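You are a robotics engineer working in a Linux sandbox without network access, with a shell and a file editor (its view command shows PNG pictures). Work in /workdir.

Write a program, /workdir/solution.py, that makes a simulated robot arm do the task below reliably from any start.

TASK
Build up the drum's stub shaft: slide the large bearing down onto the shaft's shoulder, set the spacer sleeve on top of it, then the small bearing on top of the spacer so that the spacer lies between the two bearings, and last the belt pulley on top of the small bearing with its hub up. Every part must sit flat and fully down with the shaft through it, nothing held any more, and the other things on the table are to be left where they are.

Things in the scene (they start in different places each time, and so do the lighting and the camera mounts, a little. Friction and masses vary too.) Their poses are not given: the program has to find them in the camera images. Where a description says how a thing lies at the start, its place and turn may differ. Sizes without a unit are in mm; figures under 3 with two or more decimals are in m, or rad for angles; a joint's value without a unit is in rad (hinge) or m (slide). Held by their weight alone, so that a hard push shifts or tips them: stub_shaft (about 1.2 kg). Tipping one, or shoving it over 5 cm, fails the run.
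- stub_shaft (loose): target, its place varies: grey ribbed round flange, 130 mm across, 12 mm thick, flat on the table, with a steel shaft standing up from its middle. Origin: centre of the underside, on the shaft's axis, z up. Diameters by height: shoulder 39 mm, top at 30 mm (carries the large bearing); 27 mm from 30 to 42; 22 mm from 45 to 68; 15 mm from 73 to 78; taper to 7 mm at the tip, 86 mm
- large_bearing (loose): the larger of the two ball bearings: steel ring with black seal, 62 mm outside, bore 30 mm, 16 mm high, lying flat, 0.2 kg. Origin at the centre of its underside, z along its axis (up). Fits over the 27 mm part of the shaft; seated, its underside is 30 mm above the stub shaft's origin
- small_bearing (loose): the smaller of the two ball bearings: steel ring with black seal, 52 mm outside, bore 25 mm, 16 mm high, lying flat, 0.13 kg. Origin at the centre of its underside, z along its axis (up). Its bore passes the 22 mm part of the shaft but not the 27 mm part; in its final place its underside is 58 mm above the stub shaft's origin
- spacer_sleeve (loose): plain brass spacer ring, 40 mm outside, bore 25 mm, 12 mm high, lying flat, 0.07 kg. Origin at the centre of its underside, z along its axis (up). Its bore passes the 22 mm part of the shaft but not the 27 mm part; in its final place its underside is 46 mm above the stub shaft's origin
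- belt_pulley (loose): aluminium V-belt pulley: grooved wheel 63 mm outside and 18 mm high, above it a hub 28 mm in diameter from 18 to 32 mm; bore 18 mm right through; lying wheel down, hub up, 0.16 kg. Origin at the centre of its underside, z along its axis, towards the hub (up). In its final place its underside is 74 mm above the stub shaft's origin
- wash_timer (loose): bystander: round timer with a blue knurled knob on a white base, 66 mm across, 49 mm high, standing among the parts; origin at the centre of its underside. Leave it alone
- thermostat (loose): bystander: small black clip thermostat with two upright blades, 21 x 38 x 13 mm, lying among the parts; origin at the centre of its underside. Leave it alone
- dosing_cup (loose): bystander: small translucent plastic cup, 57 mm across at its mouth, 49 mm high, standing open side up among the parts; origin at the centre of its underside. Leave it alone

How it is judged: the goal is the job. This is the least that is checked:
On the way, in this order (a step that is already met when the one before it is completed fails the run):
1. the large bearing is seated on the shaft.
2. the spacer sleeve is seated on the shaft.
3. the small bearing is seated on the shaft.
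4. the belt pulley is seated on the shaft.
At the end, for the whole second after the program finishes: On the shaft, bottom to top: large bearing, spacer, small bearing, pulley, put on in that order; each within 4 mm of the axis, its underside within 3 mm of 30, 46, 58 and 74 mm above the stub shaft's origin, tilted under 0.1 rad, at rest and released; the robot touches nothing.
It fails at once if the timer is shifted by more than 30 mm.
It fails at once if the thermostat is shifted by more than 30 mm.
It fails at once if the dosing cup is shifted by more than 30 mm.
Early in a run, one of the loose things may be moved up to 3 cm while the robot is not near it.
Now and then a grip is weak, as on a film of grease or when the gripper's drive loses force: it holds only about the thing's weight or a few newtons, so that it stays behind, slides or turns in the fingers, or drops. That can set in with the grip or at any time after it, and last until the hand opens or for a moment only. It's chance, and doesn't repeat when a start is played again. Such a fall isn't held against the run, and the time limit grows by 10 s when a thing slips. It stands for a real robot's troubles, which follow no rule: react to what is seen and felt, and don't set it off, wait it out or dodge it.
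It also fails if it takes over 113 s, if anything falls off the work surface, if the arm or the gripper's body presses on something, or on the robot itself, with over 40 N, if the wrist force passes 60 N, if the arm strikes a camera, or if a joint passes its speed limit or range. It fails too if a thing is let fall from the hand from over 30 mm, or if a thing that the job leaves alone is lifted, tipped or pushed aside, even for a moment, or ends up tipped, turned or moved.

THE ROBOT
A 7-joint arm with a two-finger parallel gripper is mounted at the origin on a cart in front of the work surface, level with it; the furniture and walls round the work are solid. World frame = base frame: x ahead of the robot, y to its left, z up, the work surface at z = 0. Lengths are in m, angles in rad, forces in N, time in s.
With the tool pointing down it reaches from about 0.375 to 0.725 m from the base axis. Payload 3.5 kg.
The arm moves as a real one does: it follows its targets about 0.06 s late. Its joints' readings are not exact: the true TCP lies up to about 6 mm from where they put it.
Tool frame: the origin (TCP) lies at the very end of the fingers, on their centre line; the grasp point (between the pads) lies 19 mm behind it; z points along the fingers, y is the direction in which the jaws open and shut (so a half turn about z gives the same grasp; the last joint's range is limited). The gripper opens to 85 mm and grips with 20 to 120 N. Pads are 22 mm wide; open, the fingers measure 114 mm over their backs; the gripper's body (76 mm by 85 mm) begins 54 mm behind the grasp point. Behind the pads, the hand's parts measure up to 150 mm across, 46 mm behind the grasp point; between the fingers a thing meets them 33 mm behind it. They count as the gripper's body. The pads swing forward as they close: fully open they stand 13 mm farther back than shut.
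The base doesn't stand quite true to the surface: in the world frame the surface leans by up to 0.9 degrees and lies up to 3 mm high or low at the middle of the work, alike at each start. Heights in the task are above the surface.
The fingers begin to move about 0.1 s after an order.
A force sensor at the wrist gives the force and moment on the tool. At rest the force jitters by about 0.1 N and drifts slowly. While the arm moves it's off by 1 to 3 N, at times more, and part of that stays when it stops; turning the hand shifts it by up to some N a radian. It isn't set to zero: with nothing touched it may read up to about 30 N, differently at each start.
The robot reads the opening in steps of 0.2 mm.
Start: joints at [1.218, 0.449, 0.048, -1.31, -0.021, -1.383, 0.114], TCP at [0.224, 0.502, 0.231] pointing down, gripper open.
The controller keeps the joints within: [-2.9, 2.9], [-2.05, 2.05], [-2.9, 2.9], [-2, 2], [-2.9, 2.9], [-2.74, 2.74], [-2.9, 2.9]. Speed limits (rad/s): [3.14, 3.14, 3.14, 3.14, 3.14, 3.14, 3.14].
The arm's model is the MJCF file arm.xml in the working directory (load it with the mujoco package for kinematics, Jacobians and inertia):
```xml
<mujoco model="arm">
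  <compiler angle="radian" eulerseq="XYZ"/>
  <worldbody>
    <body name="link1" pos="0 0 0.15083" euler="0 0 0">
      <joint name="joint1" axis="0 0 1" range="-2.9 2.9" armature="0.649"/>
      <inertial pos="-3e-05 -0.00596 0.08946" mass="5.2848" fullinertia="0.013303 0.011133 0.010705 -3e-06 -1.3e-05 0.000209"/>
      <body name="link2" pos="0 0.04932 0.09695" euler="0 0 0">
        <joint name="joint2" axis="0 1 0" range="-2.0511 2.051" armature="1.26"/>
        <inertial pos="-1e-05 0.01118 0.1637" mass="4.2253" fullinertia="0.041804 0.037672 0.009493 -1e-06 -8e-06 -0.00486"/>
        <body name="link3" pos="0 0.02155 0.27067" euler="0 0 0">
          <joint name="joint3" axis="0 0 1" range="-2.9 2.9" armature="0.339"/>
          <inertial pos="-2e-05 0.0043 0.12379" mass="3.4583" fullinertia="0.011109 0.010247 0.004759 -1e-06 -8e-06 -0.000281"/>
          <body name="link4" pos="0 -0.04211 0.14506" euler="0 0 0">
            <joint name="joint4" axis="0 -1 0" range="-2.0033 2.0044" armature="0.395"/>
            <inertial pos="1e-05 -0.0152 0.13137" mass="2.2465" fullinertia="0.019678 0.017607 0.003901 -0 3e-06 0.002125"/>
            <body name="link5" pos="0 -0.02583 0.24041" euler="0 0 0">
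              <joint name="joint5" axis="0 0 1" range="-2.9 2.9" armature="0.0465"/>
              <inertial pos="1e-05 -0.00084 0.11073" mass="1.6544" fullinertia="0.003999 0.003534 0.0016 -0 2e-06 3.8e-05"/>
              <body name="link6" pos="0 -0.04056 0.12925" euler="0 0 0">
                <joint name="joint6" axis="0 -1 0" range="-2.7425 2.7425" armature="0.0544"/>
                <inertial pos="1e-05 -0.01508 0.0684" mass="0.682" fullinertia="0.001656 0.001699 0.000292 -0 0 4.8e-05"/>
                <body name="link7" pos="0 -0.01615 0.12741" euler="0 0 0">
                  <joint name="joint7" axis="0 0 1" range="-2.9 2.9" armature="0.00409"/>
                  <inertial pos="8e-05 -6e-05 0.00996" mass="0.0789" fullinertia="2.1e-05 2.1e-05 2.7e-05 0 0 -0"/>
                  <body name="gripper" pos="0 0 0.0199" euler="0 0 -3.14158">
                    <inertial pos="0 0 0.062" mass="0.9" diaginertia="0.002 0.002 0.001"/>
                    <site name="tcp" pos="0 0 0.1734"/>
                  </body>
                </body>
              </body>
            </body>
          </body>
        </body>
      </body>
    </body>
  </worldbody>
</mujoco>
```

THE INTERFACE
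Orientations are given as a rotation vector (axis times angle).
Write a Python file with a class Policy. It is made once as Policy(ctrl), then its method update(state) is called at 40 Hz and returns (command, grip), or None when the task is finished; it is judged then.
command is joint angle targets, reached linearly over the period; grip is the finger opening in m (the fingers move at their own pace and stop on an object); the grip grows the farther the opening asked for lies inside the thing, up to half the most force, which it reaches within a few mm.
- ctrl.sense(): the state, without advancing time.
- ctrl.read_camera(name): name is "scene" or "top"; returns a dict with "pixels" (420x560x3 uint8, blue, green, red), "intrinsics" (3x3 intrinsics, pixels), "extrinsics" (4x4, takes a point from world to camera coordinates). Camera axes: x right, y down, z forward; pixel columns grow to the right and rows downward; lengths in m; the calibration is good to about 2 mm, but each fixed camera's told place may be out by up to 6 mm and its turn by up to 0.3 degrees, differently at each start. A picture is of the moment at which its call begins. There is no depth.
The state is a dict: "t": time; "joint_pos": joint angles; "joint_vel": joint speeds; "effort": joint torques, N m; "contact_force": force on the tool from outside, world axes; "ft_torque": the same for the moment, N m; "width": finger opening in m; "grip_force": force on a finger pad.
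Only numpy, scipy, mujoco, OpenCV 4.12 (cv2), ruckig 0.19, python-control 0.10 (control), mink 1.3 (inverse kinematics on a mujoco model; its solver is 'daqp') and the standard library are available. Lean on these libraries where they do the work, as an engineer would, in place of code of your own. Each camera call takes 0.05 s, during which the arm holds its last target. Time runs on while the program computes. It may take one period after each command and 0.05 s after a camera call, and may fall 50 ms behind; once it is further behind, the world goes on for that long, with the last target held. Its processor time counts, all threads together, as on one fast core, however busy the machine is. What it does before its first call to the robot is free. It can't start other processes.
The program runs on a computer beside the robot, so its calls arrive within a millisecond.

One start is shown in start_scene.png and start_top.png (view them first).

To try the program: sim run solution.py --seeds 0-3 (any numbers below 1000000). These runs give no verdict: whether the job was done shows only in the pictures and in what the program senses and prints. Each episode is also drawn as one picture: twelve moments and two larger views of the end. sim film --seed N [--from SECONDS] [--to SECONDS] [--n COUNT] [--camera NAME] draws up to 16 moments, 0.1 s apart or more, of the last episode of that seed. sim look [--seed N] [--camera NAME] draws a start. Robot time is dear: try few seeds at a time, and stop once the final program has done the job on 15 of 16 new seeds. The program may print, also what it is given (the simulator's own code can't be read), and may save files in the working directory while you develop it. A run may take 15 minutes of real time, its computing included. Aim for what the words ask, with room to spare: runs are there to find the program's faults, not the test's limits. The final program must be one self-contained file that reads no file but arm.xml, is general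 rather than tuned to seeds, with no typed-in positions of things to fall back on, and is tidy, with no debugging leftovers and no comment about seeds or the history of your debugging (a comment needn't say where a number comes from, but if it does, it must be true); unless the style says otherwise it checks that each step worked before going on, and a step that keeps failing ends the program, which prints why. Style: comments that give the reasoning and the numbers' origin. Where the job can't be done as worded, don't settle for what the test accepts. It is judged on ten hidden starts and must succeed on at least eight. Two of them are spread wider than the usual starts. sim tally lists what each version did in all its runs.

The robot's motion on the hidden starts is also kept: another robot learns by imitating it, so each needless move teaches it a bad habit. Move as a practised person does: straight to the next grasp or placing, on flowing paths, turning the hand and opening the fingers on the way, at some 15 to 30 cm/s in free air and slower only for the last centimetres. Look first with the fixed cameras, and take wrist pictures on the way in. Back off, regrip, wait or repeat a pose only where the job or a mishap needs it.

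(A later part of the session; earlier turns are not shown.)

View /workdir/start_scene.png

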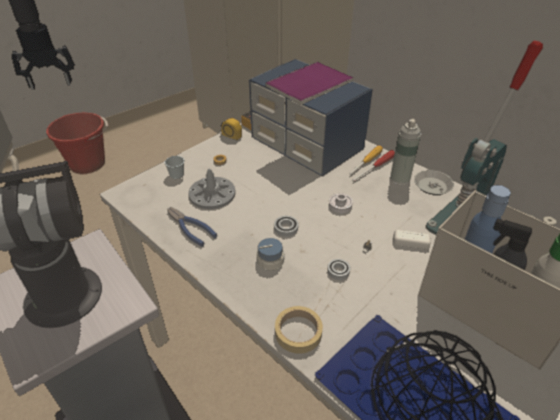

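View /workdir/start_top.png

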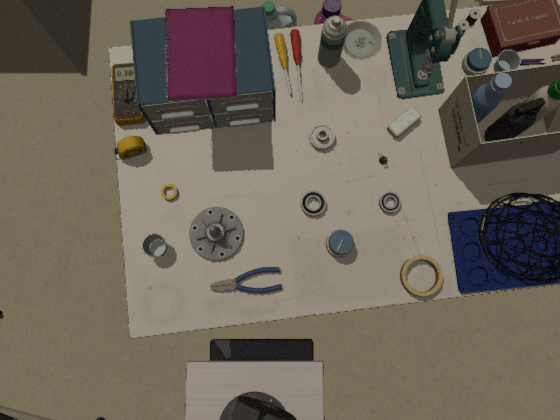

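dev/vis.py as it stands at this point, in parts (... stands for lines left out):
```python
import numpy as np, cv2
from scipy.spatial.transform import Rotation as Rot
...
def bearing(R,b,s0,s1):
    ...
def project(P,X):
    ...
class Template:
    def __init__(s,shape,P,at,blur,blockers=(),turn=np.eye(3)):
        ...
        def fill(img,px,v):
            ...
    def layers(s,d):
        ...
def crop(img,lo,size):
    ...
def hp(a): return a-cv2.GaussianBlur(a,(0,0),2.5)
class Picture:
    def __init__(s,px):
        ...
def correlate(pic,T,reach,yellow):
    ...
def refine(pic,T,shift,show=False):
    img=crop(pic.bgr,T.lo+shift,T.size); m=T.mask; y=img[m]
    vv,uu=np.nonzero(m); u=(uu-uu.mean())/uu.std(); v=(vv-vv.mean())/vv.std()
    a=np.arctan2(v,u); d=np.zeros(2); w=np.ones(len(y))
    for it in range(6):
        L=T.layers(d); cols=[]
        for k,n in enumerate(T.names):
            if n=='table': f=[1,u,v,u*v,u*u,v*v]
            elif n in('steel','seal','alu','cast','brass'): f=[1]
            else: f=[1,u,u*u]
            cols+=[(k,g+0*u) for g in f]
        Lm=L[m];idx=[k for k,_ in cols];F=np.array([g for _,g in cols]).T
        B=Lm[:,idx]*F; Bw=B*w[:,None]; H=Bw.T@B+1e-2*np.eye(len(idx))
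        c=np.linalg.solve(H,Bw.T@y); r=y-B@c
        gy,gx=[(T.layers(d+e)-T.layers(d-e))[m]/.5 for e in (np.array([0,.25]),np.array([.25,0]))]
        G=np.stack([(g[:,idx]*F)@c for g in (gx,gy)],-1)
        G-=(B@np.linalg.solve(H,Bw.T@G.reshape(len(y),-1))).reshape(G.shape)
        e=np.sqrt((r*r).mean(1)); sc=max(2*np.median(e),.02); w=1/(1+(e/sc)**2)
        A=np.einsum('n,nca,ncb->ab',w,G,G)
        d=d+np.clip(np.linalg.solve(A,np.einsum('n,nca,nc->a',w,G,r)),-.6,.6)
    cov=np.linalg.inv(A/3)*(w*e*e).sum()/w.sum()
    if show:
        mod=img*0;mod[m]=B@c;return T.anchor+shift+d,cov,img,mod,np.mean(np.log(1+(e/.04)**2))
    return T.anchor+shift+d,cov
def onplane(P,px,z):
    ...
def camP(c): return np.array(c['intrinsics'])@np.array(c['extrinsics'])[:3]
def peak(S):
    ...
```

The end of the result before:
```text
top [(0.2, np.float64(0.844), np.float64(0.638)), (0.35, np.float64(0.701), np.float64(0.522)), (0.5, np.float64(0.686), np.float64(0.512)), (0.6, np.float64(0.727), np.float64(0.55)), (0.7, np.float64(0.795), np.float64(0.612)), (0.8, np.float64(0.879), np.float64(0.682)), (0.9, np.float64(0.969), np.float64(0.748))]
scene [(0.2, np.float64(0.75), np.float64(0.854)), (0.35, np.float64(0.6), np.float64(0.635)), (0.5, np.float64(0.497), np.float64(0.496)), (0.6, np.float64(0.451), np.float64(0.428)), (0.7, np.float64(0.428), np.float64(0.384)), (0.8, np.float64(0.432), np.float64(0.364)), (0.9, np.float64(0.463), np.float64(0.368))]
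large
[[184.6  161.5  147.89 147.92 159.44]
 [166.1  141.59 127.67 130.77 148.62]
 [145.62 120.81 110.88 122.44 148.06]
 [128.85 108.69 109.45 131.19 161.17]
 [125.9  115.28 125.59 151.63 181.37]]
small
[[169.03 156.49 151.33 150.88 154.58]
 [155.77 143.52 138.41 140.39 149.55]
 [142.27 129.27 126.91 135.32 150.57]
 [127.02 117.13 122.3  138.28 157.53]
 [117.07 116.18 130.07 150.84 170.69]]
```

```bash
cd /workdir; cat > solution.py <<'E'
"""Builds up the stub shaft: large bearing, spacer, small bearing, pulley.

Seeing    Every part is a solid of revolution, so it is drawn as a camera should see it and the
          drawing is fitted to the picture.
Knowing   The cameras' told poses are out by more than the 1.5 mm radial play of the bores. One
          Kalman filter holds the cameras' errors, the things' places and the part's place in the
          hand. Seeing the held part and the shaft in the same picture cancels those errors.
Moving    A move is a sum of overlapping jerk-limited strokes, which rounds its corners.
Feeling   The wrist force guards each descent, centres a bore on the tapers and tells the seat.

Lengths are in m unless a name or comment says mm. Places are in the bench frame (see BENCH).
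"""
from collections import deque
from dataclasses import dataclass
from itertools import product

import cv2
import mink
import mujoco
import numpy as np
import ruckig
from scipy.optimize import approx_fprime, brentq
from scipy.spatial.transform import Rotation

cv2.setNumThreads(1)
MM = 1e-3
DT = 1 / 40
UP = np.array([0.0, 0.0, 1.0])


class Mishap(Exception):
    """A step went wrong and is worth another try."""


class Failure(Exception):
    """The job can't go on."""


def rigid(turn=(0, 0, 0), shift=(0, 0, 0)):
    matrix = np.eye(4)
    matrix[:3, :3] = cv2.Rodrigues(np.array(turn, float))[0]
    matrix[:3, 3] = shift
    return matrix


def about_z(yaw):
    return rigid(yaw * UP)[:3, :3]


# ------------------------------------------------------------------------------------ the things
# A shape lists surfaces in the order a camera above sees them cover each other. Sizes in mm:
#   ("wall", r0, z0, r1, z1, surface)   ("face", r, z, surface)   ("bore", r, z0, z1, surface)
# Sizes are the task's, but for the seals' radii (fitted to pictures) and the pulley's groove and
# the flange's boss (judged from pictures).

@dataclass(frozen=True)
class Thing:
    name: str
    shape: tuple
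    radius: float
    height: float
    seat: float = 0.0       # height of the underside on the finished shaft
    grip_width: float = 0.0
    grip_height: float = 0.0  # of the fingertips above the underside
    brass: bool = False


def bearing_shape(outside, bore, seal_in, seal_out):
    return (("wall", outside, 0, outside, 16, "side"), ("face", outside, 16, "steel"),
            ("face", seal_out, 16, "seal"), ("face", seal_in, 16, "steel"),
            ("bore", bore, 0, 16, "bore"))


SPACER_SHAPE = (("wall", 20, 0, 20, 12, "side"), ("face", 20, 12, "brass"),
                ("bore", 12.5, 0, 12, "bore"))
PULLEY_SHAPE = (("wall", 31.5, 0, 31.5, 3, "side"), ("wall", 31.5, 3, 22, 9, "groove"),
                ("wall", 22, 9, 31.5, 15, "side"), ("wall", 31.5, 15, 31.5, 18, "side"),
                ("face", 31.5, 18, "aluminium"), ("wall", 14, 18, 14, 32, "hub"),
                ("face", 14, 32, "aluminium"), ("bore", 9, 0, 32, "bore"))
PIN = ((13.5, 30), (13.5, 42), (11, 45), (11, 68), (7.5, 73), (7.5, 78), (3.5, 86))
SHAFT_SHAPE = (("wall", 65, 0, 65, 12, "side"), ("face", 65, 12, "cast"),
               ("wall", 24, 12, 24, 22, "hub"), ("face", 24, 22, "cast"),
               ("wall", 19.5, 22, 19.5, 30, "hub"), ("face", 19.5, 30, "steel"),
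               *(("wall", *low, *high, "pin") for low, high in zip(PIN, PIN[1:])))

SHAFT = Thing("stub shaft", SHAFT_SHAPE, 0.065, 0.086)
# The fingertips stay 3 mm or more above a ring's underside, so that they touch neither the table
# nor the part below. The pulley is taken by its hub: it then hangs upright by its own weight.
PARTS = (Thing("large bearing", bearing_shape(31, 15, 20, 26.2), 0.031, 0.016, 0.030, 0.062, 0.005),
         Thing("spacer", SPACER_SHAPE, 0.020, 0.012, 0.046, 0.040, 0.003, brass=True),
         Thing("small bearing", bearing_shape(26, 12.5, 17.2, 21.5), 0.026, 0.016, 0.058, 0.052, 0.0035),
         Thing("pulley", PULLEY_SHAPE, 0.0315, 0.032, 0.074, 0.028, 0.021))
THINGS = (SHAFT, *PARTS)

# Rough brightness against the table's, for the coarse search only: the fine fit frees them.
TONE = dict(table=1.0, side=0.55, steel=0.85, seal=0.25, bore=0.5, brass=0.8, groove=0.7,
            aluminium=1.02, hub=0.6, cast=0.68, pin=0.5)
FLAT_SURFACES = ("steel", "seal", "brass", "aluminium", "cast")


# --------------------------------------------------------------------------------------- the arm
# Bench frame -> base frame. z = 0 is the surface as the joint readings put it, from touching it
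# with the fingertips across the work area. The task says its lean is alike at each start.
BENCH = rigid(turn=(0.0064, -0.0115, 0), shift=(0, 0, 0.0))
SWIVEL = -0.55          # joint 3: with the elbow leaning out, joint 4 stays in range down to 0.38 m
REACH = (0.36, 0.74)    # the task's 0.375 to 0.725, and the cameras' error
FREE_SPEED = 0.27
NEAR_SPEED = 0.07       # the last centimetres to a grasp
LAG = 0.075             # the task's 0.06 s, and half a period of interpolation


def pad_setback(width):
    """How far the fingertips stand behind the TCP; measured by touching the table."""
    return np.interp(width, [0, 0.030, 0.045, 0.060, 0.072, 0.085],
                     [0, 0.0003, 0.0019, 0.0048, 0.0079, 0.0126])


def hand_boxes(width):
    """The hand as boxes (half x, inner y, outer y, bottom, top) about the TCP, mirrored in y:
    fingers, linkage and body. From the task's sizes, the linkage's rounded up."""
    tips, jaw = pad_setback(width), width / 2
    return ((0.012, jaw, jaw + 0.0145, tips, tips + 0.040),
            (0.018, max(jaw - 0.008, 0), jaw + 0.032, tips + 0.035, 0.110),
            (0.038, 0, 0.043, 0.073, 0.330))


class Stroke:
    """A rest-to-rest change of (x, y, z, yaw, swivel), which may bow sideways."""

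    def __init__(self, change, speed, bow=0.0):
        self.change = np.r_[change, np.zeros(5 - len(change))]
        self.bow = bow
        self.start = 0.0
        # A turn counts as 0.2 m a radian, which holds it to 1.35 rad/s at full speed.
        self.length = max(np.linalg.norm(self.change[:3]), 0.2 * np.abs(self.change[3:]).max(), 1e-5)
        goal = ruckig.InputParameter(1)
        goal.target_position = [self.length]
        goal.max_velocity, goal.max_acceleration, goal.max_jerk = [speed], [0.9], [5.0]
        self.profile = ruckig.Trajectory(1)
        ruckig.Ruckig(1).calculate(goal, self.profile)
        self.duration = self.profile.duration

    @property
    def end(self):
        return self.start + self.duration

    def time_at(self, distance):
        """Time from the stroke's start until it has covered the distance."""
        if not 0 < distance < self.length - 1e-6:
            return 0.0 if distance <= 0 else self.duration
        return brentq(lambda t: self.profile.at_time(t)[0][0] - distance, 0, self.duration)

    def at_share(self, share):
        offset = self.change * share
        if self.bow:
            dx, dy = self.change[:2] / np.linalg.norm(self.change[:2])
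            offset[:2] += 4 * share * (1 - share) * self.bow * np.array([-dy, dx])
        return offset

    def at(self, clock):
        time = np.clip(clock - self.start, 0, self.duration)
        return self.at_share(self.profile.at_time(time)[0][0] / self.length)


class Arm:
    """Turns strokes into joint targets, with the tool pointing down."""

    def __init__(self):
        self.model = mujoco.MjModel.from_xml_path("arm.xml")
        self.data = mujoco.MjData(self.model)
        self.solver = mink.Configuration(self.model)
        self.tool_task = mink.FrameTask("tcp", "site", position_cost=10.0, orientation_cost=3.0)
        self.elbow_task = mink.PostureTask(self.model, cost=np.eye(7)[2] * 0.3)
        # The model's ranges are a little wider than the controller's, hence the margin.
        self.limits = [mink.ConfigurationLimit(self.model, min_distance_from_limits=0.02)]
        self.strokes = []
        self.clock = 0.0    # the strokes' time: it stands while a picture is taken
        self.pace = 1.0
        self.history = deque(maxlen=12)
        self.trim = np.zeros(2)
        self.base = None

    def read(self, state):
        self.time, self.width = state["t"], state["width"]
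        self.force = np.array(state["contact_force"])
        self.grip_force = state["grip_force"]
        self.data.qpos[:] = state["joint_pos"]
        mujoco.mj_kinematics(self.model, self.data)
        self.joints = (self.data.xpos[2:] - BENCH[:3, 3]) @ BENCH[:3, :3]
        self.tcp = (self.data.site_xpos[0] - BENCH[:3, 3]) @ BENCH[:3, :3]
        self.yaw = np.arctan2(self.data.site_xmat[0][3], self.data.site_xmat[0][0])
        if self.base is None:
            self.solver.update(self.data.qpos)
            self.base = np.r_[self.tcp, self.yaw, self.data.qpos[2]]
            self.opening = self.width

    @property
    def target(self):
        return self.base + sum(stroke.at(self.clock) for stroke in self.strokes)

    @property
    def goal(self):
        """Where the strokes under way will end."""
        return self.base + sum(stroke.change for stroke in self.strokes)

    def add(self, stroke, start=0.0):
        stroke.start = max(start, self.clock)
        self.strokes.append(stroke)
        return stroke

    def halt(self):
        self.base, self.strokes, self.pace = self.target, [], 1.0

    def command(self):
        self.clock += DT * self.pace
        self.base = self.base + sum(s.change for s in self.strokes if s.end <= self.clock)
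        self.strokes = [s for s in self.strokes if s.end > self.clock]
        x, y, z, yaw, swivel = self.target

        # Joint friction leaves the TCP 2 to 4 mm off its path for half a second (measured).
        # Feeding back the sideways error, at a gain below one because of the lag, cuts that.
        self.history.append((self.time + DT / 2, x, y))
        times, xs, ys = np.array(self.history).T
        due = [np.interp(self.time - LAG + DT / 2, times, values) for values in (xs, ys)]
        self.trim += 0.35 * (0.8 * np.clip(due - self.tcp[:2], -0.003, 0.003) - self.trim)

        tool = rigid(yaw * UP, (x + self.trim[0], y + self.trim[1], z)) @ np.diag([1, -1, -1, 1.0])
        self.tool_task.set_target(mink.SE3.from_matrix(BENCH @ tool))
        self.elbow_task.set_target(np.eye(7)[2] * swivel)
        before = self.solver.q
        for _ in range(2):
            velocity = mink.solve_ik(self.solver, [self.tool_task, self.elbow_task], DT, "daqp",
                                     damping=1e-4, limits=self.limits)
            self.solver.integrate_inplace(velocity, DT)
        step = self.solver.q - before
        self.solver.update(before + step / max(1, np.abs(step).max() / (2.2 * DT)))  # limit: 3.14 rad/s
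        return self.solver.q, self.opening

    def outline(self):
        """Corner points of convex pieces that together cover the hand and the arm."""
        turn = about_z(self.yaw)
        pieces = [self.tcp + np.array(list(product((-x, x), (side * y0, side * y1), (z0, z1)))) @ turn.T
                  for x, y0, y1, z0, z1 in hand_boxes(self.width) for side in (-1, 1)]
        cube = 0.055 * np.array(list(product((-1, 1), repeat=3)))
        return pieces + [np.vstack([a + cube, b + cube]) for a, b in zip(self.joints[:4], self.joints[1:5])]


# ---------------------------------------------------------------------------------------- seeing
BLUR = {"top": 0.45, "scene": 0.75}  # pixels, fitted to pictures
FINE = 4                             # drawings have this many points to a pixel
CIRCLE = np.array([(np.cos(a), np.sin(a), 0) for a in np.linspace(0, 2 * np.pi, 40, endpoint=False)])


def project(camera, points):
    image = points @ camera[:, :3].T + camera[:, 3]
    return image[..., :2] / image[..., 2:]


def back_project(camera, pixel, z):
    x, y, scale = np.linalg.solve(np.c_[camera[:, :2], camera[:, 2] * z + camera[:, 3]], np.r_[pixel, 1])
    return np.array([x / scale, y / scale, z])


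def cylinder(place, radius, bottom, top):
    return place + np.vstack([CIRCLE * radius + UP * bottom, CIRCLE * radius + UP * top])


def disc(radius):
    return cv2.getStructuringElement(cv2.MORPH_ELLIPSE, (2 * radius + 1,) * 2)


def detail(image):
    """Drops what changes slowly across a picture, which is mostly light and shade."""
    return image - cv2.GaussianBlur(image, (0, 0), 2.5)


def crop(image, corner, size):
    columns, rows = (np.clip(np.arange(c, c + s), 0, n - 1)
                     for c, s, n in zip(corner, size, image.shape[1::-1]))
    return image[np.ix_(rows, columns)]


class Picture:
    def __init__(self, name, shot, arm, table_colour=None):
        self.name = name
        self.intrinsics = np.array(shot["intrinsics"])
        self.extrinsics = np.array(shot["extrinsics"]) @ BENCH
        self.eye = np.linalg.inv(self.extrinsics)[:3, 3]
        self.tcp, self.yaw, self.robot = arm.tcp, arm.yaw, arm.outline()
        if table_colour is None:  # most of what lies within reach is bare table
            spots = np.array(list(product(np.linspace(0.35, 0.65, 20), np.linspace(-0.3, 0.3, 30), [0])))
            columns, rows = np.int32(project(self.intrinsics @ self.extrinsics[:3], spots)).T
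            table_colour = np.median(shot["pixels"][rows, columns], axis=0)
        self.table_colour = table_colour
        self.colour = np.float32(shot["pixels"]) / np.float32(table_colour)
        blue, green, red = cv2.split(self.colour)
        # Logarithms make contrast the same in light and shade; the offsets tame noise in the dark.
        self.grey = detail(np.log((blue + green + red) / 3 + 0.25))
        self.blueness = detail(np.log((blue + 0.1) / (red + 0.1)))


class Drawing:
    """A thing as a camera would see it at a place, and the fitting of that to the picture."""

    def __init__(self, thing, picture, camera, place, hidden_by=(), turn=np.eye(3)):
        def ring(radius, z):
            # Filling paints about a third of a mm beyond the outline.
            return project(camera, place + (CIRCLE * (radius - 0.35) + UP * z) @ turn.T * MM)

        def paint(canvas, outline, value):
            points = np.int32(np.round(((outline - self.corner + 0.5) * FINE - 0.5) * 16))
            return cv2.fillConvexPoly(canvas, cv2.convexHull(points), value, cv2.LINE_8, 4)

        self.thing, self.picture = thing, picture
        self.origin = project(camera, place)
        walls = {step: np.vstack([ring(*step[1:3]), ring(*step[3:5])])
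                 for step in thing.shape if step[0] == "wall"}
        extent = np.vstack(list(walls.values()))
        self.corner = np.int32(np.floor(extent.min(0))) - 4
        self.size = np.int32(np.ceil(extent.max(0))) + 5 - self.corner
        self.surfaces = ["table", *dict.fromkeys(step[-1] for step in thing.shape)]
        blank = np.zeros(self.size[::-1] * FINE, np.uint8)
        labels = blank.copy()
        for step in thing.shape:
            label = self.surfaces.index(step[-1])
            if step[0] == "bore":
                lower, upper = (paint(blank.copy(), ring(step[1], z), 1) > 0 for z in step[2:4])
                labels[upper] = label
                labels[upper & lower] = 0
            else:
                paint(labels, walls[step] if step[0] == "wall" else ring(*step[1:3]), label)
        # Each surface's share of each pixel, kept at half-pixel steps for shifting.
        self.cover = np.dstack([cv2.GaussianBlur(self.shrink(labels == k, 2), (0, 0), 2 * BLUR[picture.name])
                                for k in range(len(self.surfaces))])
        hidden = blank.copy()
        for piece in hidden_by:
            paint(hidden, project(camera, piece), 1)
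        region = self.shrink(cv2.dilate(np.uint8(labels > 0), disc(9))) > 0.5
        self.mask = region & (self.shrink(cv2.dilate(hidden, disc(5))) < 0.3)
        self.in_view = self.mask.sum() / region.sum()

    def shrink(self, image, scale=1):
        return cv2.resize(np.float32(image), tuple(self.size * scale), interpolation=cv2.INTER_AREA)

    def search(self, reach):
        """Best normalised correlation within reach pixels: (score, shift)."""
        if self.thing.brass:
            image, pattern = self.picture.blueness, self.shrink(self.cover[..., 0])
        else:
            tones = np.float32([TONE[surface] for surface in self.surfaces])
            image, pattern = self.picture.grey, np.log(self.shrink(self.cover @ tones) + 0.25)
        image = crop(image, self.corner - reach, self.size + 2 * reach)
        mask, pattern = np.float32(self.mask), detail(pattern)
        pattern = (pattern - pattern[self.mask].mean()) * mask
        match, total, squares = (cv2.matchTemplate(a, b, cv2.TM_CCORR)
                                 for a, b in ((image, pattern), (image, mask), (image * image, mask)))
        energy = (pattern * pattern).sum()
        # The added energy keeps faint marks on the table from scoring.
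        scores = match / np.sqrt((squares - total ** 2 / mask.sum() + 0.15 * energy) * energy)
        _, score, _, best = cv2.minMaxLoc(scores)
        return score, np.array(best) - reach

    def refine(self, shift):
        """The pixel of the thing's origin, to about a tenth. Gauss-Newton on the shift, with the
        surfaces' colours solved for each time and misfits (shadow edges, ribs) weighted down."""
        seen = crop(self.picture.colour, self.corner + shift, self.size)[self.mask]
        v, u = ((index - index.mean()) / index.std() for index in np.nonzero(self.mask))
        one = np.ones_like(u)
        terms = [(k, term) for k, surface in enumerate(self.surfaces) for term in
                 ((one, u, v, u * v, u * u, v * v) if surface == "table" else
                  (one,) if surface in FLAT_SURFACES else (one, u, u * u))]
        which, shading = [k for k, _ in terms], np.array([term for _, term in terms]).T

        def basis(offset):
            sample = np.c_[2 * np.eye(2), 0.5 - 2 * offset]
            cover = cv2.warpAffine(self.cover, sample, tuple(self.size), borderMode=cv2.BORDER_REPLICATE,
                                   flags=cv2.INTER_LINEAR | cv2.WARP_INVERSE_MAP)
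            return cover[self.mask][:, which] * shading

        offset, weight = np.zeros(2), one
        for _ in range(6):
            design = basis(offset)
            weighted = design.T * weight
            solve = np.linalg.solve(weighted @ design + 0.01 * np.eye(len(which)), weighted)
            colours = solve @ seen
            misfit = seen - design @ colours
            slopes = [(basis(offset + step) - basis(offset - step)) @ colours * 2 for step in np.eye(2) / 4]
            slopes = np.stack([slope - design @ (solve @ slope) for slope in slopes], axis=-1)
            error = np.sqrt((misfit ** 2).mean(1))
            weight = 1 / (1 + (error / max(2 * np.median(error), 0.02)) ** 2)
            normal = np.einsum("n,nca,ncb->ab", weight, slopes, slopes) + 1e-6 * np.eye(2)
            offset += np.clip(np.linalg.solve(normal, np.einsum("n,nca,nc->a", weight, slopes, misfit)), -0.6, 0.6)
        return self.origin + shift + offset


# --------------------------------------------------------------------------------------- knowing
class Belief:
    """Extended Kalman filter over the poses' errors, the things' places and the grip."""

    CAMERA = {"top": slice(0, 6), "scene": slice(6, 12)}  # turn, shift
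    ROBOT = slice(12, 18)   # true bench against the one the joints read: turn, shift
    GRIP = slice(18, 21)    # the held part's origin from the TCP, along the hand's x, y and up
    PLACE = {thing: slice(21 + 3 * k, 24 + 3 * k) for k, thing in enumerate(THINGS)}
    MID_WORK = rigid(shift=(0.55, 0, 0))

    def __init__(self):
        # Deviations: about half the task's bounds of 0.3 degrees and 6 mm.
        self.mean = np.zeros(21 + 3 * len(THINGS))
        self.cov = np.diag(np.r_[([0.0022] * 3 + [0.003] * 3) * 3, np.zeros(len(self.mean) - 18)] ** 2)

    def place(self, thing):
        return self.mean[self.PLACE[thing]].copy()

    @property
    def grip(self):
        return self.mean[self.GRIP].copy()

    def camera(self, picture, state=None):
        state = self.mean if state is None else state
        own, robot = (rigid(*state[part].reshape(2, 3)) for part in (self.CAMERA[picture.name], self.ROBOT))
        robot = self.MID_WORK @ robot @ np.linalg.inv(self.MID_WORK)
        return picture.intrinsics @ (own @ picture.extrinsics @ robot)[:3]

    def restart(self, part, value, deviation):
        self.mean[part] = value
        self.cov[part, :] = self.cov[:, part] = 0
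        self.loosen(part, deviation)

    def loosen(self, part, deviation):
        self.cov[part, part] += np.diag(np.square(deviation))

    def observe(self, predict, measured, deviation):
        slope = np.atleast_2d(approx_fprime(self.mean, predict, 1e-6))
        spread = slope @ self.cov @ slope.T + deviation ** 2 * np.eye(len(slope))
        gain = np.linalg.solve(spread, slope @ self.cov).T
        self.mean += gain @ (measured - predict(self.mean))
        self.cov -= gain @ spread @ gain.T

    def lay(self, thing, place):
        """Starts a thing's place afresh: anywhere near, but at that height."""
        self.restart(self.PLACE[thing], place, (0.03, 0.03, 0.0004))

    def see(self, thing, picture, pixel, deviation):
        self.observe(lambda state: project(self.camera(picture, state), state[self.PLACE[thing]]), pixel, deviation)

    def held_place(self, tcp, yaw, state=None):
        return tcp + about_z(yaw) @ (self.mean if state is None else state)[self.GRIP]

    def see_held(self, picture, pixel, deviation):
        self.observe(lambda state: project(self.camera(picture, state),
                                           self.held_place(picture.tcp, picture.yaw, state)), pixel, deviation)

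    def take(self, part, tcp, yaw):
        """The jaws centre a part between them; along the pads and in height it stays as it lay."""
        self.restart(self.GRIP, 0.0, (0.05, 0.0003, 0.05))
        self.observe(lambda state: ((state[self.PLACE[part]] - tcp) @ about_z(yaw) - state[self.GRIP])[::2],
                     np.zeros(2), 0.0006)


class Clutter:
    """Height map of whatever stands on the bench, carved from the two views: a column is filled
    as far up as neither camera sees bare table through it. Shadows count too, which is safe."""

    CELL = 0.005

    def __init__(self, pictures, belief):
        xs, ys = np.arange(0.2, 0.9, self.CELL), np.arange(-0.65, 0.6, self.CELL)

        def flatten(mask, picture, z):
            grid = np.array([[self.CELL, 0, xs[0]], [0, self.CELL, ys[0]], [0, 0, z], [0, 0, 1]])
            return cv2.warpPerspective(mask, belief.camera(picture) @ grid, (len(xs), len(ys)),
                                       flags=cv2.INTER_NEAREST | cv2.WARP_INVERSE_MAP, borderValue=1)

        # Stains and uneven light change the table's colour by less than a fifth.
        busy = {p: cv2.morphologyEx(np.uint8(np.abs(p.colour - 1).max(2) > 0.2), cv2.MORPH_CLOSE, disc(2))
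                for p in pictures}
        # The floor round the bench is no obstacle, so only the bare table's hull counts.
        _, patches, stats, _ = cv2.connectedComponentsWithStats(1 - flatten(busy[pictures[0]], pictures[0], 0))
        bare = np.uint8(patches == 1 + stats[1:, cv2.CC_STAT_AREA].argmax())
        filled = cv2.fillConvexPoly(bare, cv2.convexHull(cv2.findNonZero(bare)), 1)
        filled = cv2.erode(filled, disc(2), borderValue=1)
        places = np.dstack(np.meshgrid(xs, ys))
        for thing in THINGS:  # these move, so they are added as they stand when asked
            filled[np.linalg.norm(places - belief.place(thing)[:2], axis=2) < thing.radius + 0.012] = 0
        height = np.zeros(filled.shape)
        for z in np.arange(0.005, 0.2, 0.01):
            for picture in pictures:
                filled &= flatten(busy[picture], picture, z)
            height[filled > 0] = z + 0.01
        # A small thing in front of a tall one looks tall too; only things 9 cm across are believed.
        bulky = cv2.dilate(cv2.morphologyEx(np.uint8(height > 0.03), cv2.MORPH_OPEN, disc(9)), disc(4))
        height[bulky == 0] = np.minimum(height[bulky == 0], 0.055)
        self.points = np.c_[places[height > 0], height[height > 0]]

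    def crowding(self, pose, width, also=np.zeros((0, 3))):
        """Cost of what comes within 15 mm of the hand: a cell that touches it counts one."""
        points = np.vstack([self.points[np.abs(self.points[:, :2] - pose[:2]).max(1) < 0.1], also])
        x, y, z = ((points - pose[:3]) @ about_z(pose[3])).T
        gap = np.full(len(points), np.inf)
        for half_x, _, half_y, bottom, _ in hand_boxes(width):
            outside = np.maximum([np.abs(x) - half_x, np.abs(y) - half_y, 2 * (bottom - z)], 0)
            gap = np.minimum(gap, np.linalg.norm(outside, axis=0))
        return (np.maximum(1 - gap / 0.015, 0) ** 2).sum()


# --------------------------------------------------------------------------------------- the job
SEEN = 0.45             # correlation: things in plain view scored 0.5 to 0.9, clutter mostly under 0.4
CLEAR_OF_CLUTTER = 0.060  # the tallest bystander is 49 mm high
CARRY_HEIGHT = 0.115    # of a held part's underside: room to swing down onto the 86 mm shaft
TRIES = 5


class Policy:
    def __init__(self, ctrl):
        self.ctrl = ctrl
        self.arm = Arm()
        self.belief = Belief()
        self.table_colour = {}
        self.stack = []
        self.steps = self.job()

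    def update(self, state):
        self.arm.read(state)
        try:
            next(self.steps)
        except StopIteration:
            return None
        except Failure as why:
            print(f"Stopped: {why}")
            return None
        return self.arm.command()

    def job(self):
        self.survey()
        for part in PARTS:
            for _ in range(TRIES):
                try:
                    yield from self.pick(part)
                    yield from self.fit(part)
                    yield from self.release(part)
                    break
                except Mishap as why:
                    print(f"{self.arm.time:.1f} s, {part.name}: {why}")
                    raise Failure("todo")
            else:
                raise Failure(f"the {part.name} was not seated in {TRIES} tries")
            self.stack.append(part)
        yield from self.follow(self.arm.add(Stroke(0.06 * UP, FREE_SPEED)).end)
        print(f"{self.arm.time:.1f} s: all four parts are seated")

    # ---- looking

    def picture(self, name):
        self.arm.read(self.ctrl.sense())
        picture = Picture(name, self.ctrl.read_camera(name), self.arm, self.table_colour.get(name))
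        self.table_colour[name] = picture.table_colour
        return picture

    def drawing(self, thing, picture, place, hidden_by=(), turn=np.eye(3)):
        return Drawing(thing, picture, self.belief.camera(picture), place, [*picture.robot, *hidden_by], turn)

    def candidates(self, thing, picture):
        """The three likeliest places of a thing within reach. Its look changes with the angle of
        view, so it is drawn anew for each 13 cm tile."""
        found = []
        for x, y in product(np.arange(0.18, 0.75, 0.13), np.arange(-0.52, 0.55, 0.13)):
            if REACH[0] - 0.08 < np.hypot(x, y) < REACH[1] + 0.06:
                camera = self.belief.camera(picture)
                drawing = Drawing(thing, picture, camera, np.array([x, y, 0]))
                score, shift = drawing.search(31)
                place = back_project(camera, drawing.origin + shift, 0)
                if REACH[0] - 0.03 < np.linalg.norm(place) < REACH[1] + 0.03:
                    found.append((score, place))
        best = []
        for _, place in sorted(found, key=lambda item: -item[0]):
            if all(np.linalg.norm(place - other) > 0.02 for other in best):
                best.append(place)
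        return best[:3]

    def survey(self):
        """Finds the five things. Seeing them in both pictures also squares the cameras."""
        pictures = [self.picture("top"), self.picture("scene")]
        sightings = {}
        for thing in THINGS:
            options = []
            for place in self.candidates(thing, pictures[0]):
                drawings = [self.drawing(thing, picture, place) for picture in pictures]
                # The cameras may disagree by some 2 cm, or 7 pixels.
                views = [(d, *d.search(reach)) for d, reach in zip(drawings, (2, 7))]
                options.append((np.mean([score for _, score, _ in views]), place, views))
            score, place, sightings[thing] = max(options, key=lambda option: option[0])
            if score < 0.4:
                raise Failure(f"the {thing.name} is not to be seen within reach")
            self.belief.lay(thing, place)
        for thing, views in sightings.items():
            for drawing, score, shift in views:
                if score > SEEN or drawing.picture.name == "top":
                    self.belief.see(thing, drawing.picture, drawing.refine(shift), 0.15)
        self.scene_eye = pictures[1].eye
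        self.clutter = Clutter(pictures, self.belief)

    def stack_outline(self):
        place = self.belief.place(SHAFT)
        return [cylinder(place, part.radius, part.seat, part.seat + part.height) for part in self.stack]

    def track(self, thing, picture, hidden_by=()):
        """Looks for a thing within 4 cm of its place and takes that in. False if it isn't seen."""
        place = self.belief.place(thing)
        drawing = self.drawing(thing, picture, place, [*hidden_by, *self.stack_outline()])
        if drawing.in_view < 0.45:
            return False
        score, shift = drawing.search(18)
        self.note("track", thing, picture, score, shift, drawing.in_view)
        if score < SEEN:
            return False
        if np.abs(shift).max() > 1:  # it has been moved
            place = back_project(self.belief.camera(picture), drawing.origin + shift, place[2])
            self.belief.lay(thing, place)
        self.belief.see(thing, picture, drawing.refine(shift), 0.3)
        return True

    def note(self, *a):
        pass

    # ---- moving

    def wait(self, seconds):
        for _ in range(round(seconds / DT)):
            yield

    def follow(self, until, holding=None, limit=15.0):
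        """Runs the strokes up to a time, watching the grip and the wrist force."""
        free = self.arm.force
        while self.arm.clock < until:
            yield
            if holding:
                self.check_grip(holding)
            if np.linalg.norm(self.arm.force - free) > limit:
                self.arm.halt()
                self.arm.base[:3] = self.arm.tcp
                raise Mishap("the hand met something")

    def check_grip(self, part):
        if self.arm.width < part.grip_width - 0.004:
            raise Mishap("it slipped out of the fingers")

    def best_yaw(self, place, width, leave_out=None):
        """Jaws across the scene camera's line of sight, so that it sees a part between them and
        measures best the very direction the jaws shift it in; turned from there for room."""
        sight = np.arctan2(*(place - self.scene_eye)[1::-1])
        others = [cylinder(self.belief.place(t), t.radius, 0.012, 0.012 if t is SHAFT else t.height)
                  for t in THINGS if t is not leave_out and t not in self.stack]
        turns = np.radians(np.arange(-90, 91, 7.5))
        costs = [self.clutter.crowding(np.r_[place, sight + turn], width, np.vstack(others)) + 4 * turn ** 2
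                 for turn in turns]
        return sight + turns[np.argmin(costs)]

    def crossing(self, start, end, z, width):
        """The level stroke between two poses, bowed only as much as tall things or the arm's
        inner reach ask for."""
        change = np.r_[end[:2] - start[:2], 0, end[3] - start[3], SWIVEL - start[4]]
        if np.linalg.norm(change[:2]) < 0.08:
            return Stroke(change, FREE_SPEED)
        options = []
        for bow in (0, 0.02, -0.02, 0.04, -0.04, 0.07, -0.07, 0.1, -0.1):
            stroke = Stroke(change, FREE_SPEED, bow)
            poses = [np.r_[start[:2], z, start[3:]] + stroke.at_share(s) for s in np.linspace(0.1, 0.9, 9)]
            radii = np.array([np.hypot(*pose[:2]) for pose in poses])
            cost = sum(self.clutter.crowding(pose, width) for pose in poses) \
                + 2000 * (np.maximum(0.36 - radii, 0) + np.maximum(radii - 0.725, 0)).sum()
            options.append((cost + 150 * abs(bow), stroke))
            if cost == 0:
                break
        return min(options, key=lambda option: option[0])[1]

    def rise_and_cross(self, end, top, clear, width):
        """Lifts the TCP to top and crosses to above end, having strayed 4 mm at most on passing
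        the height clear. Returns the crossing stroke."""
        arm = self.arm
        start = arm.goal
        rise = arm.add(Stroke(UP * max(top - start[2], 0), FREE_SPEED))
        cross = self.crossing(start, end, top, width)
        return arm.add(cross, rise.start + rise.time_at(clear - start[2]) - cross.time_at(0.004))

    def shift_to(self, xy, yaw=None):
        goal = self.arm.goal
        return self.arm.add(Stroke(np.r_[xy - goal[:2], 0, 0 if yaw is None else yaw - goal[3]], 0.15))

    # ---- the steps

    def grasp_pose(self, part, width):
        place = self.belief.place(part) + UP * (part.grip_height - pad_setback(part.grip_width))
        return np.r_[place, self.best_yaw(place, width, part)]

    def pick(self, part):
        arm, belief = self.arm, self.belief
        width = min(part.grip_width + 0.024, 0.085)
        setback = pad_setback(width)
        pose = self.grasp_pose(part, width)
        clear = SHAFT.height + 0.005 - min(setback, pad_setback(arm.opening))
        cross = self.rise_and_cross(pose, clear + 0.015, clear, width)

        # The fast descent ends with the fingertips 5 cm up; the slow one overlaps its end.
        look_height = 0.05 - setback
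        drop = arm.goal[2] - look_height
        if arm.goal[2] > 0.15:  # from high up, come down along the way
            glide = Stroke(-UP * (arm.goal[2] - clear - 0.02), 0.12)
            arm.add(glide, cross.end - 0.3 - glide.duration)
            drop = arm.goal[2] - look_height
        down = Stroke(-UP * drop, FREE_SPEED)
        nearly_there = cross.start + cross.time_at(cross.length - 0.006)
        arm.add(down, nearly_there - down.time_at(drop - 0.015))
        yield from self.follow(cross.start + cross.time_at(0.01))
        arm.opening = width
        yield from self.follow(max(down.end, cross.end) - 0.22)

        # A last look, in case the part has been moved since.
        self.track(part, self.picture("scene"))
        moved = np.linalg.norm(belief.place(part)[:2] - pose[:2]) > 0.006
        if moved:
            pose = self.grasp_pose(part, width)
        shift = self.shift_to(belief.place(part)[:2], pose[3])
        last = arm.add(Stroke(UP * (pose[2] - arm.goal[2]), NEAR_SPEED), shift.end - 0.3 if moved else 0)
        yield from self.follow(last.end - 0.08, limit=8.0)

        # 8 mm inside the part gives the full grip, and lets the width show a loss.
        arm.opening = part.grip_width - 0.008
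        deadline = arm.time + 1.0
        while arm.grip_force < 25 or arm.width > part.grip_width + 0.002:
            yield
            self.check_grip(part)
            if arm.time > deadline:
                raise Mishap("the fingers got no firm grip")
        picture = self.picture("scene")
        belief.take(part, picture.tcp, picture.yaw)
        self.see_held(part, picture, 0.4)
        self.track(SHAFT, picture)

    def see_held(self, part, picture, deviation):
        belief = self.belief
        drawing = self.drawing(part, picture, belief.held_place(picture.tcp, picture.yaw))
        if drawing.in_view < 0.45:
            return False
        score, shift = drawing.search(6)
        if score < SEEN:
            self.note("held", part, picture, score, shift, drawing.in_view)
            return False
        pixel = drawing.refine(shift)
        self.note("held", part, picture, score, pixel - drawing.origin, drawing.in_view)
        belief.see_held(picture, pixel, deviation)
        return True

    def over_shaft(self, yaw):
        return (self.belief.place(SHAFT) - about_z(yaw) @ self.belief.grip)[:2]

    def fit(self, part):
        arm, belief = self.arm, self.belief
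        hang = -belief.grip[2]
        yaw = self.best_yaw(belief.place(SHAFT) + UP * (part.seat + hang), part.grip_width + 0.014, SHAFT)
        cross = self.rise_and_cross(np.r_[self.over_shaft(yaw), 0, yaw], CARRY_HEIGHT + hang,
                                    CLEAR_OF_CLUTTER + hang - 0.015, part.grip_width)
        dip = Stroke(-UP * 0.014, 0.05)
        arm.add(dip, cross.end + 0.1 - dip.duration)
        yield from self.follow(cross.end - 0.05, holding=part)

        picture = self.picture("scene")
        belief.loosen(belief.GRIP, (0.001, 0.001, 0.0005))
        self.see_held(part, picture, 0.2)
        self.track(SHAFT, picture, [cylinder(belief.held_place(picture.tcp, picture.yaw), part.radius, 0, part.height)])
        self.shift_to(self.over_shaft(yaw))
        yield from self.slide_down(part)

    def slide_down(self, part):
        arm = self.arm
        seat = part.seat - self.belief.grip[2]
        recent = deque(maxlen=6)
        speed, free = 0.0, None
        lowest, progress_time = np.inf, arm.time
        while True:
            yield
            self.check_grip(part)
            left = arm.tcp[2] - seat
            if part.seat + left > SHAFT.height + 0.003 or not recent:
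                recent.append(arm.force)
                free = np.mean(recent, axis=0)
            force = arm.force - free
            if force[2] > 3.0 and left < 0.003 or left < -0.003:
                arm.base[2] += max(arm.tcp[2] - 0.0004 - arm.target[2], 0)
                self.note("seat", part, left, force)
                return
            sideways = np.linalg.norm(force[:2])
            if sideways > 1.2:
                arm.base[:2] += force[:2] / sideways * min(0.0025 * (sideways - 1.2), 0.015) * DT
            cruise = np.clip(5 * (arm.target[2] - seat), 0.014, 0.05)
            speed = min(speed + 0.25 * DT, cruise * np.clip(1.25 - force[2] / 8, -0.3, 1))
            arm.base[2] -= speed * DT
            if force[2] > 4.0:
                arm.base[2] += max(arm.tcp[2] - 0.0015 - arm.target[2], 0)
            if left < lowest - 0.001:
                lowest, progress_time = left, arm.time
            if arm.time > progress_time + 1.5:
                raise Mishap(f"it stuck {left / MM:.0f} mm above its seat")

    def release(self, part):
        arm, belief = self.arm, self.belief
        arm.opening = part.grip_width + 0.014
        belief.loosen(belief.PLACE[SHAFT], (0.0007, 0.0007, 0))
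        yield
        following = PARTS[len(self.stack) + 1:][:1]
        if following:
            self.track(following[0], self.picture("top"))
        while arm.width < part.grip_width + 0.006:
            yield
        picture = self.picture("scene")
        if following:
            self.track(following[0], picture)
        shaft = belief.place(SHAFT)
        pin = [cylinder(shaft, 0.011, part.seat + part.height, SHAFT.height)] if following else []
        drawing = self.drawing(part, picture, shaft + UP * part.seat, pin)
        score, shift = drawing.search(6)
        self.note("seated", part, picture, score, drawing.refine(shift) - drawing.origin, drawing.in_view)
E
cat > dev/probe2.txt <<'E'

import pickle
class Policy(Policy):
    def job(s):
        a=s.arm; a.opening=.03; s.log=[]
        for x,y in [(.36,.22),(.40,.28),(.63,.15),(.70,-.12),(.62,-.02),(.385,-.07),(.46,-.31),(.46,-.42),(.64,-.35)]:
            g=a.goal; u=a.add(Stroke(UP*max(.11-g[2],0),.27)); c=a.add(Stroke([x-g[0],y-g[1],0,1.0-g[3],SWIVEL-g[4]],.27),u.end-.35)
            d=a.add(Stroke(UP*(.006-a.goal[2]),.2),c.end-.3)
            yield from s.follow(d.end+.1)
            f=a.force
            while a.force[2]-f[2]<3 and a.base[2]>-.008:
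                a.base[2]-=.01*DT; yield
            yield from s.wait(.15)
            print(x,y,(a.tcp*1e3).round(2),a.data.site_xpos[0].round(4),(a.force-f).round(1),a.data.qpos.round(2))
        yield from s.follow(a.add(Stroke(UP*.05,.2)).end,limit=50)
        pickle.dump(s.log,open('/workdir/dev/log/p2.pkl','wb'))
    def follow(s,until,limit=0):
        while s.arm.clock<until: yield
    def update(s,st):
        r=super().update(st); s.log.append((st['t'],s.arm.target,s.arm.tcp,s.arm.force)); return r
E
cat solution.py dev/probe2.txt > dev/p2.py
cat > dev/off.py <<'E'
import sys,pickle,glob,time; sys.path.insert(0,'/workdir')
import os; os.chdir('/workdir')
from solution import *
import matplotlib; matplotlib.use('Agg'); import matplotlib.pyplot as P
class C:
    def __init__(s,d): s.d=d
    def sense(s): return s.d['st']
    def read_camera(s,n): return s.d[n,0]
f,ax=P.subplots(4,3,figsize=(19,15))
for fn,a in zip(sorted(glob.glob('dev/cap/s*.pkl'))[int(sys.argv[1]):],ax.ravel()):
    d=pickle.load(open(fn,'rb'));p=Policy(C(d));p.arm.read(d['st']);t=time.process_time();p.survey();t1=time.process_time()
    c=p.clutter.points;a.scatter(-c[:,1],c[:,0],c=c[:,2],s=5,vmin=0,vmax=.15,cmap='jet',marker='s');a.set_aspect(1);a.set_title(fn)
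    for th in THINGS:
        q=p.belief.place(th);a.add_patch(P.Circle((-q[1],q[0]),th.radius,fill=False))
        w=min(th.grip_width+.024,.085)
        y=p.grasp_pose(th,w)[3] if th is not SHAFT else p.best_yaw(q+UP*.03,.076,SHAFT)
        e=np.array([-np.sin(y),np.cos(y)])*(w/2+.0145 if th is not SHAFT else .07);a.plot([-q[1]-e[1],-q[1]+e[1]],[q[0]+e[0],q[0]-e[0]],'m',lw=3)
    print(fn,'%.2f %.3f'%(t1-t,time.process_time()-t1),(p.belief.mean[12:18]*1e3).round(1))
P.tight_layout();P.savefig('dev/m.png',dpi=95)
E
OMP_NUM_THREADS=1 python dev/off.py 0
```

View /workdir/dev/m.png

```text
dev/cap/s000.pkl 0.44 0.040 [ 1.7  0.6  0.  -0.1 -0.1 -0.5]
dev/cap/s001.pkl 0.45 0.043 [ 1.3  0.4 -0.   0.1 -0.3 -1.2]
dev/cap/s002.pkl 0.44 0.043 [ 0.4  0.1  0.  -0.2  0.1 -0.2]
dev/cap/s003.pkl 0.43 0.038 [-0.2 -0.2 -0.  -0.   0.1 -0.1]
dev/cap/s004.pkl 0.44 0.051 [ 0.5  0.6  0.   0.1 -0.2  0. ]
dev/cap/s005.pkl 0.42 0.040 [-0.5  0.5  0.   0.1 -0.1  0.1]
dev/cap/s006.pkl 0.42 0.043 [-0.   0.2  0.   0.   0.1  0.8]
dev/cap/s007.pkl 0.43 0.041 [ 1.4  0.3 -0.  -0.2 -0.  -1.1]
dev/cap/s008.pkl 0.41 0.037 [-0.6 -0.2 -0.   0.2  0.   0.2]
dev/cap/s009.pkl 0.41 0.043 [ 1.9  0.1 -0.  -0.2 -0.1 -0.4]
dev/cap/s010.pkl 0.41 0.040 [ 1.4  0.4 -0.   0.  -0.1  0.6]
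dev/cap/s011.pkl 0.42 0.044 [ 0.4  0.9 -0.   0.1 -0.1 -0.8]
```

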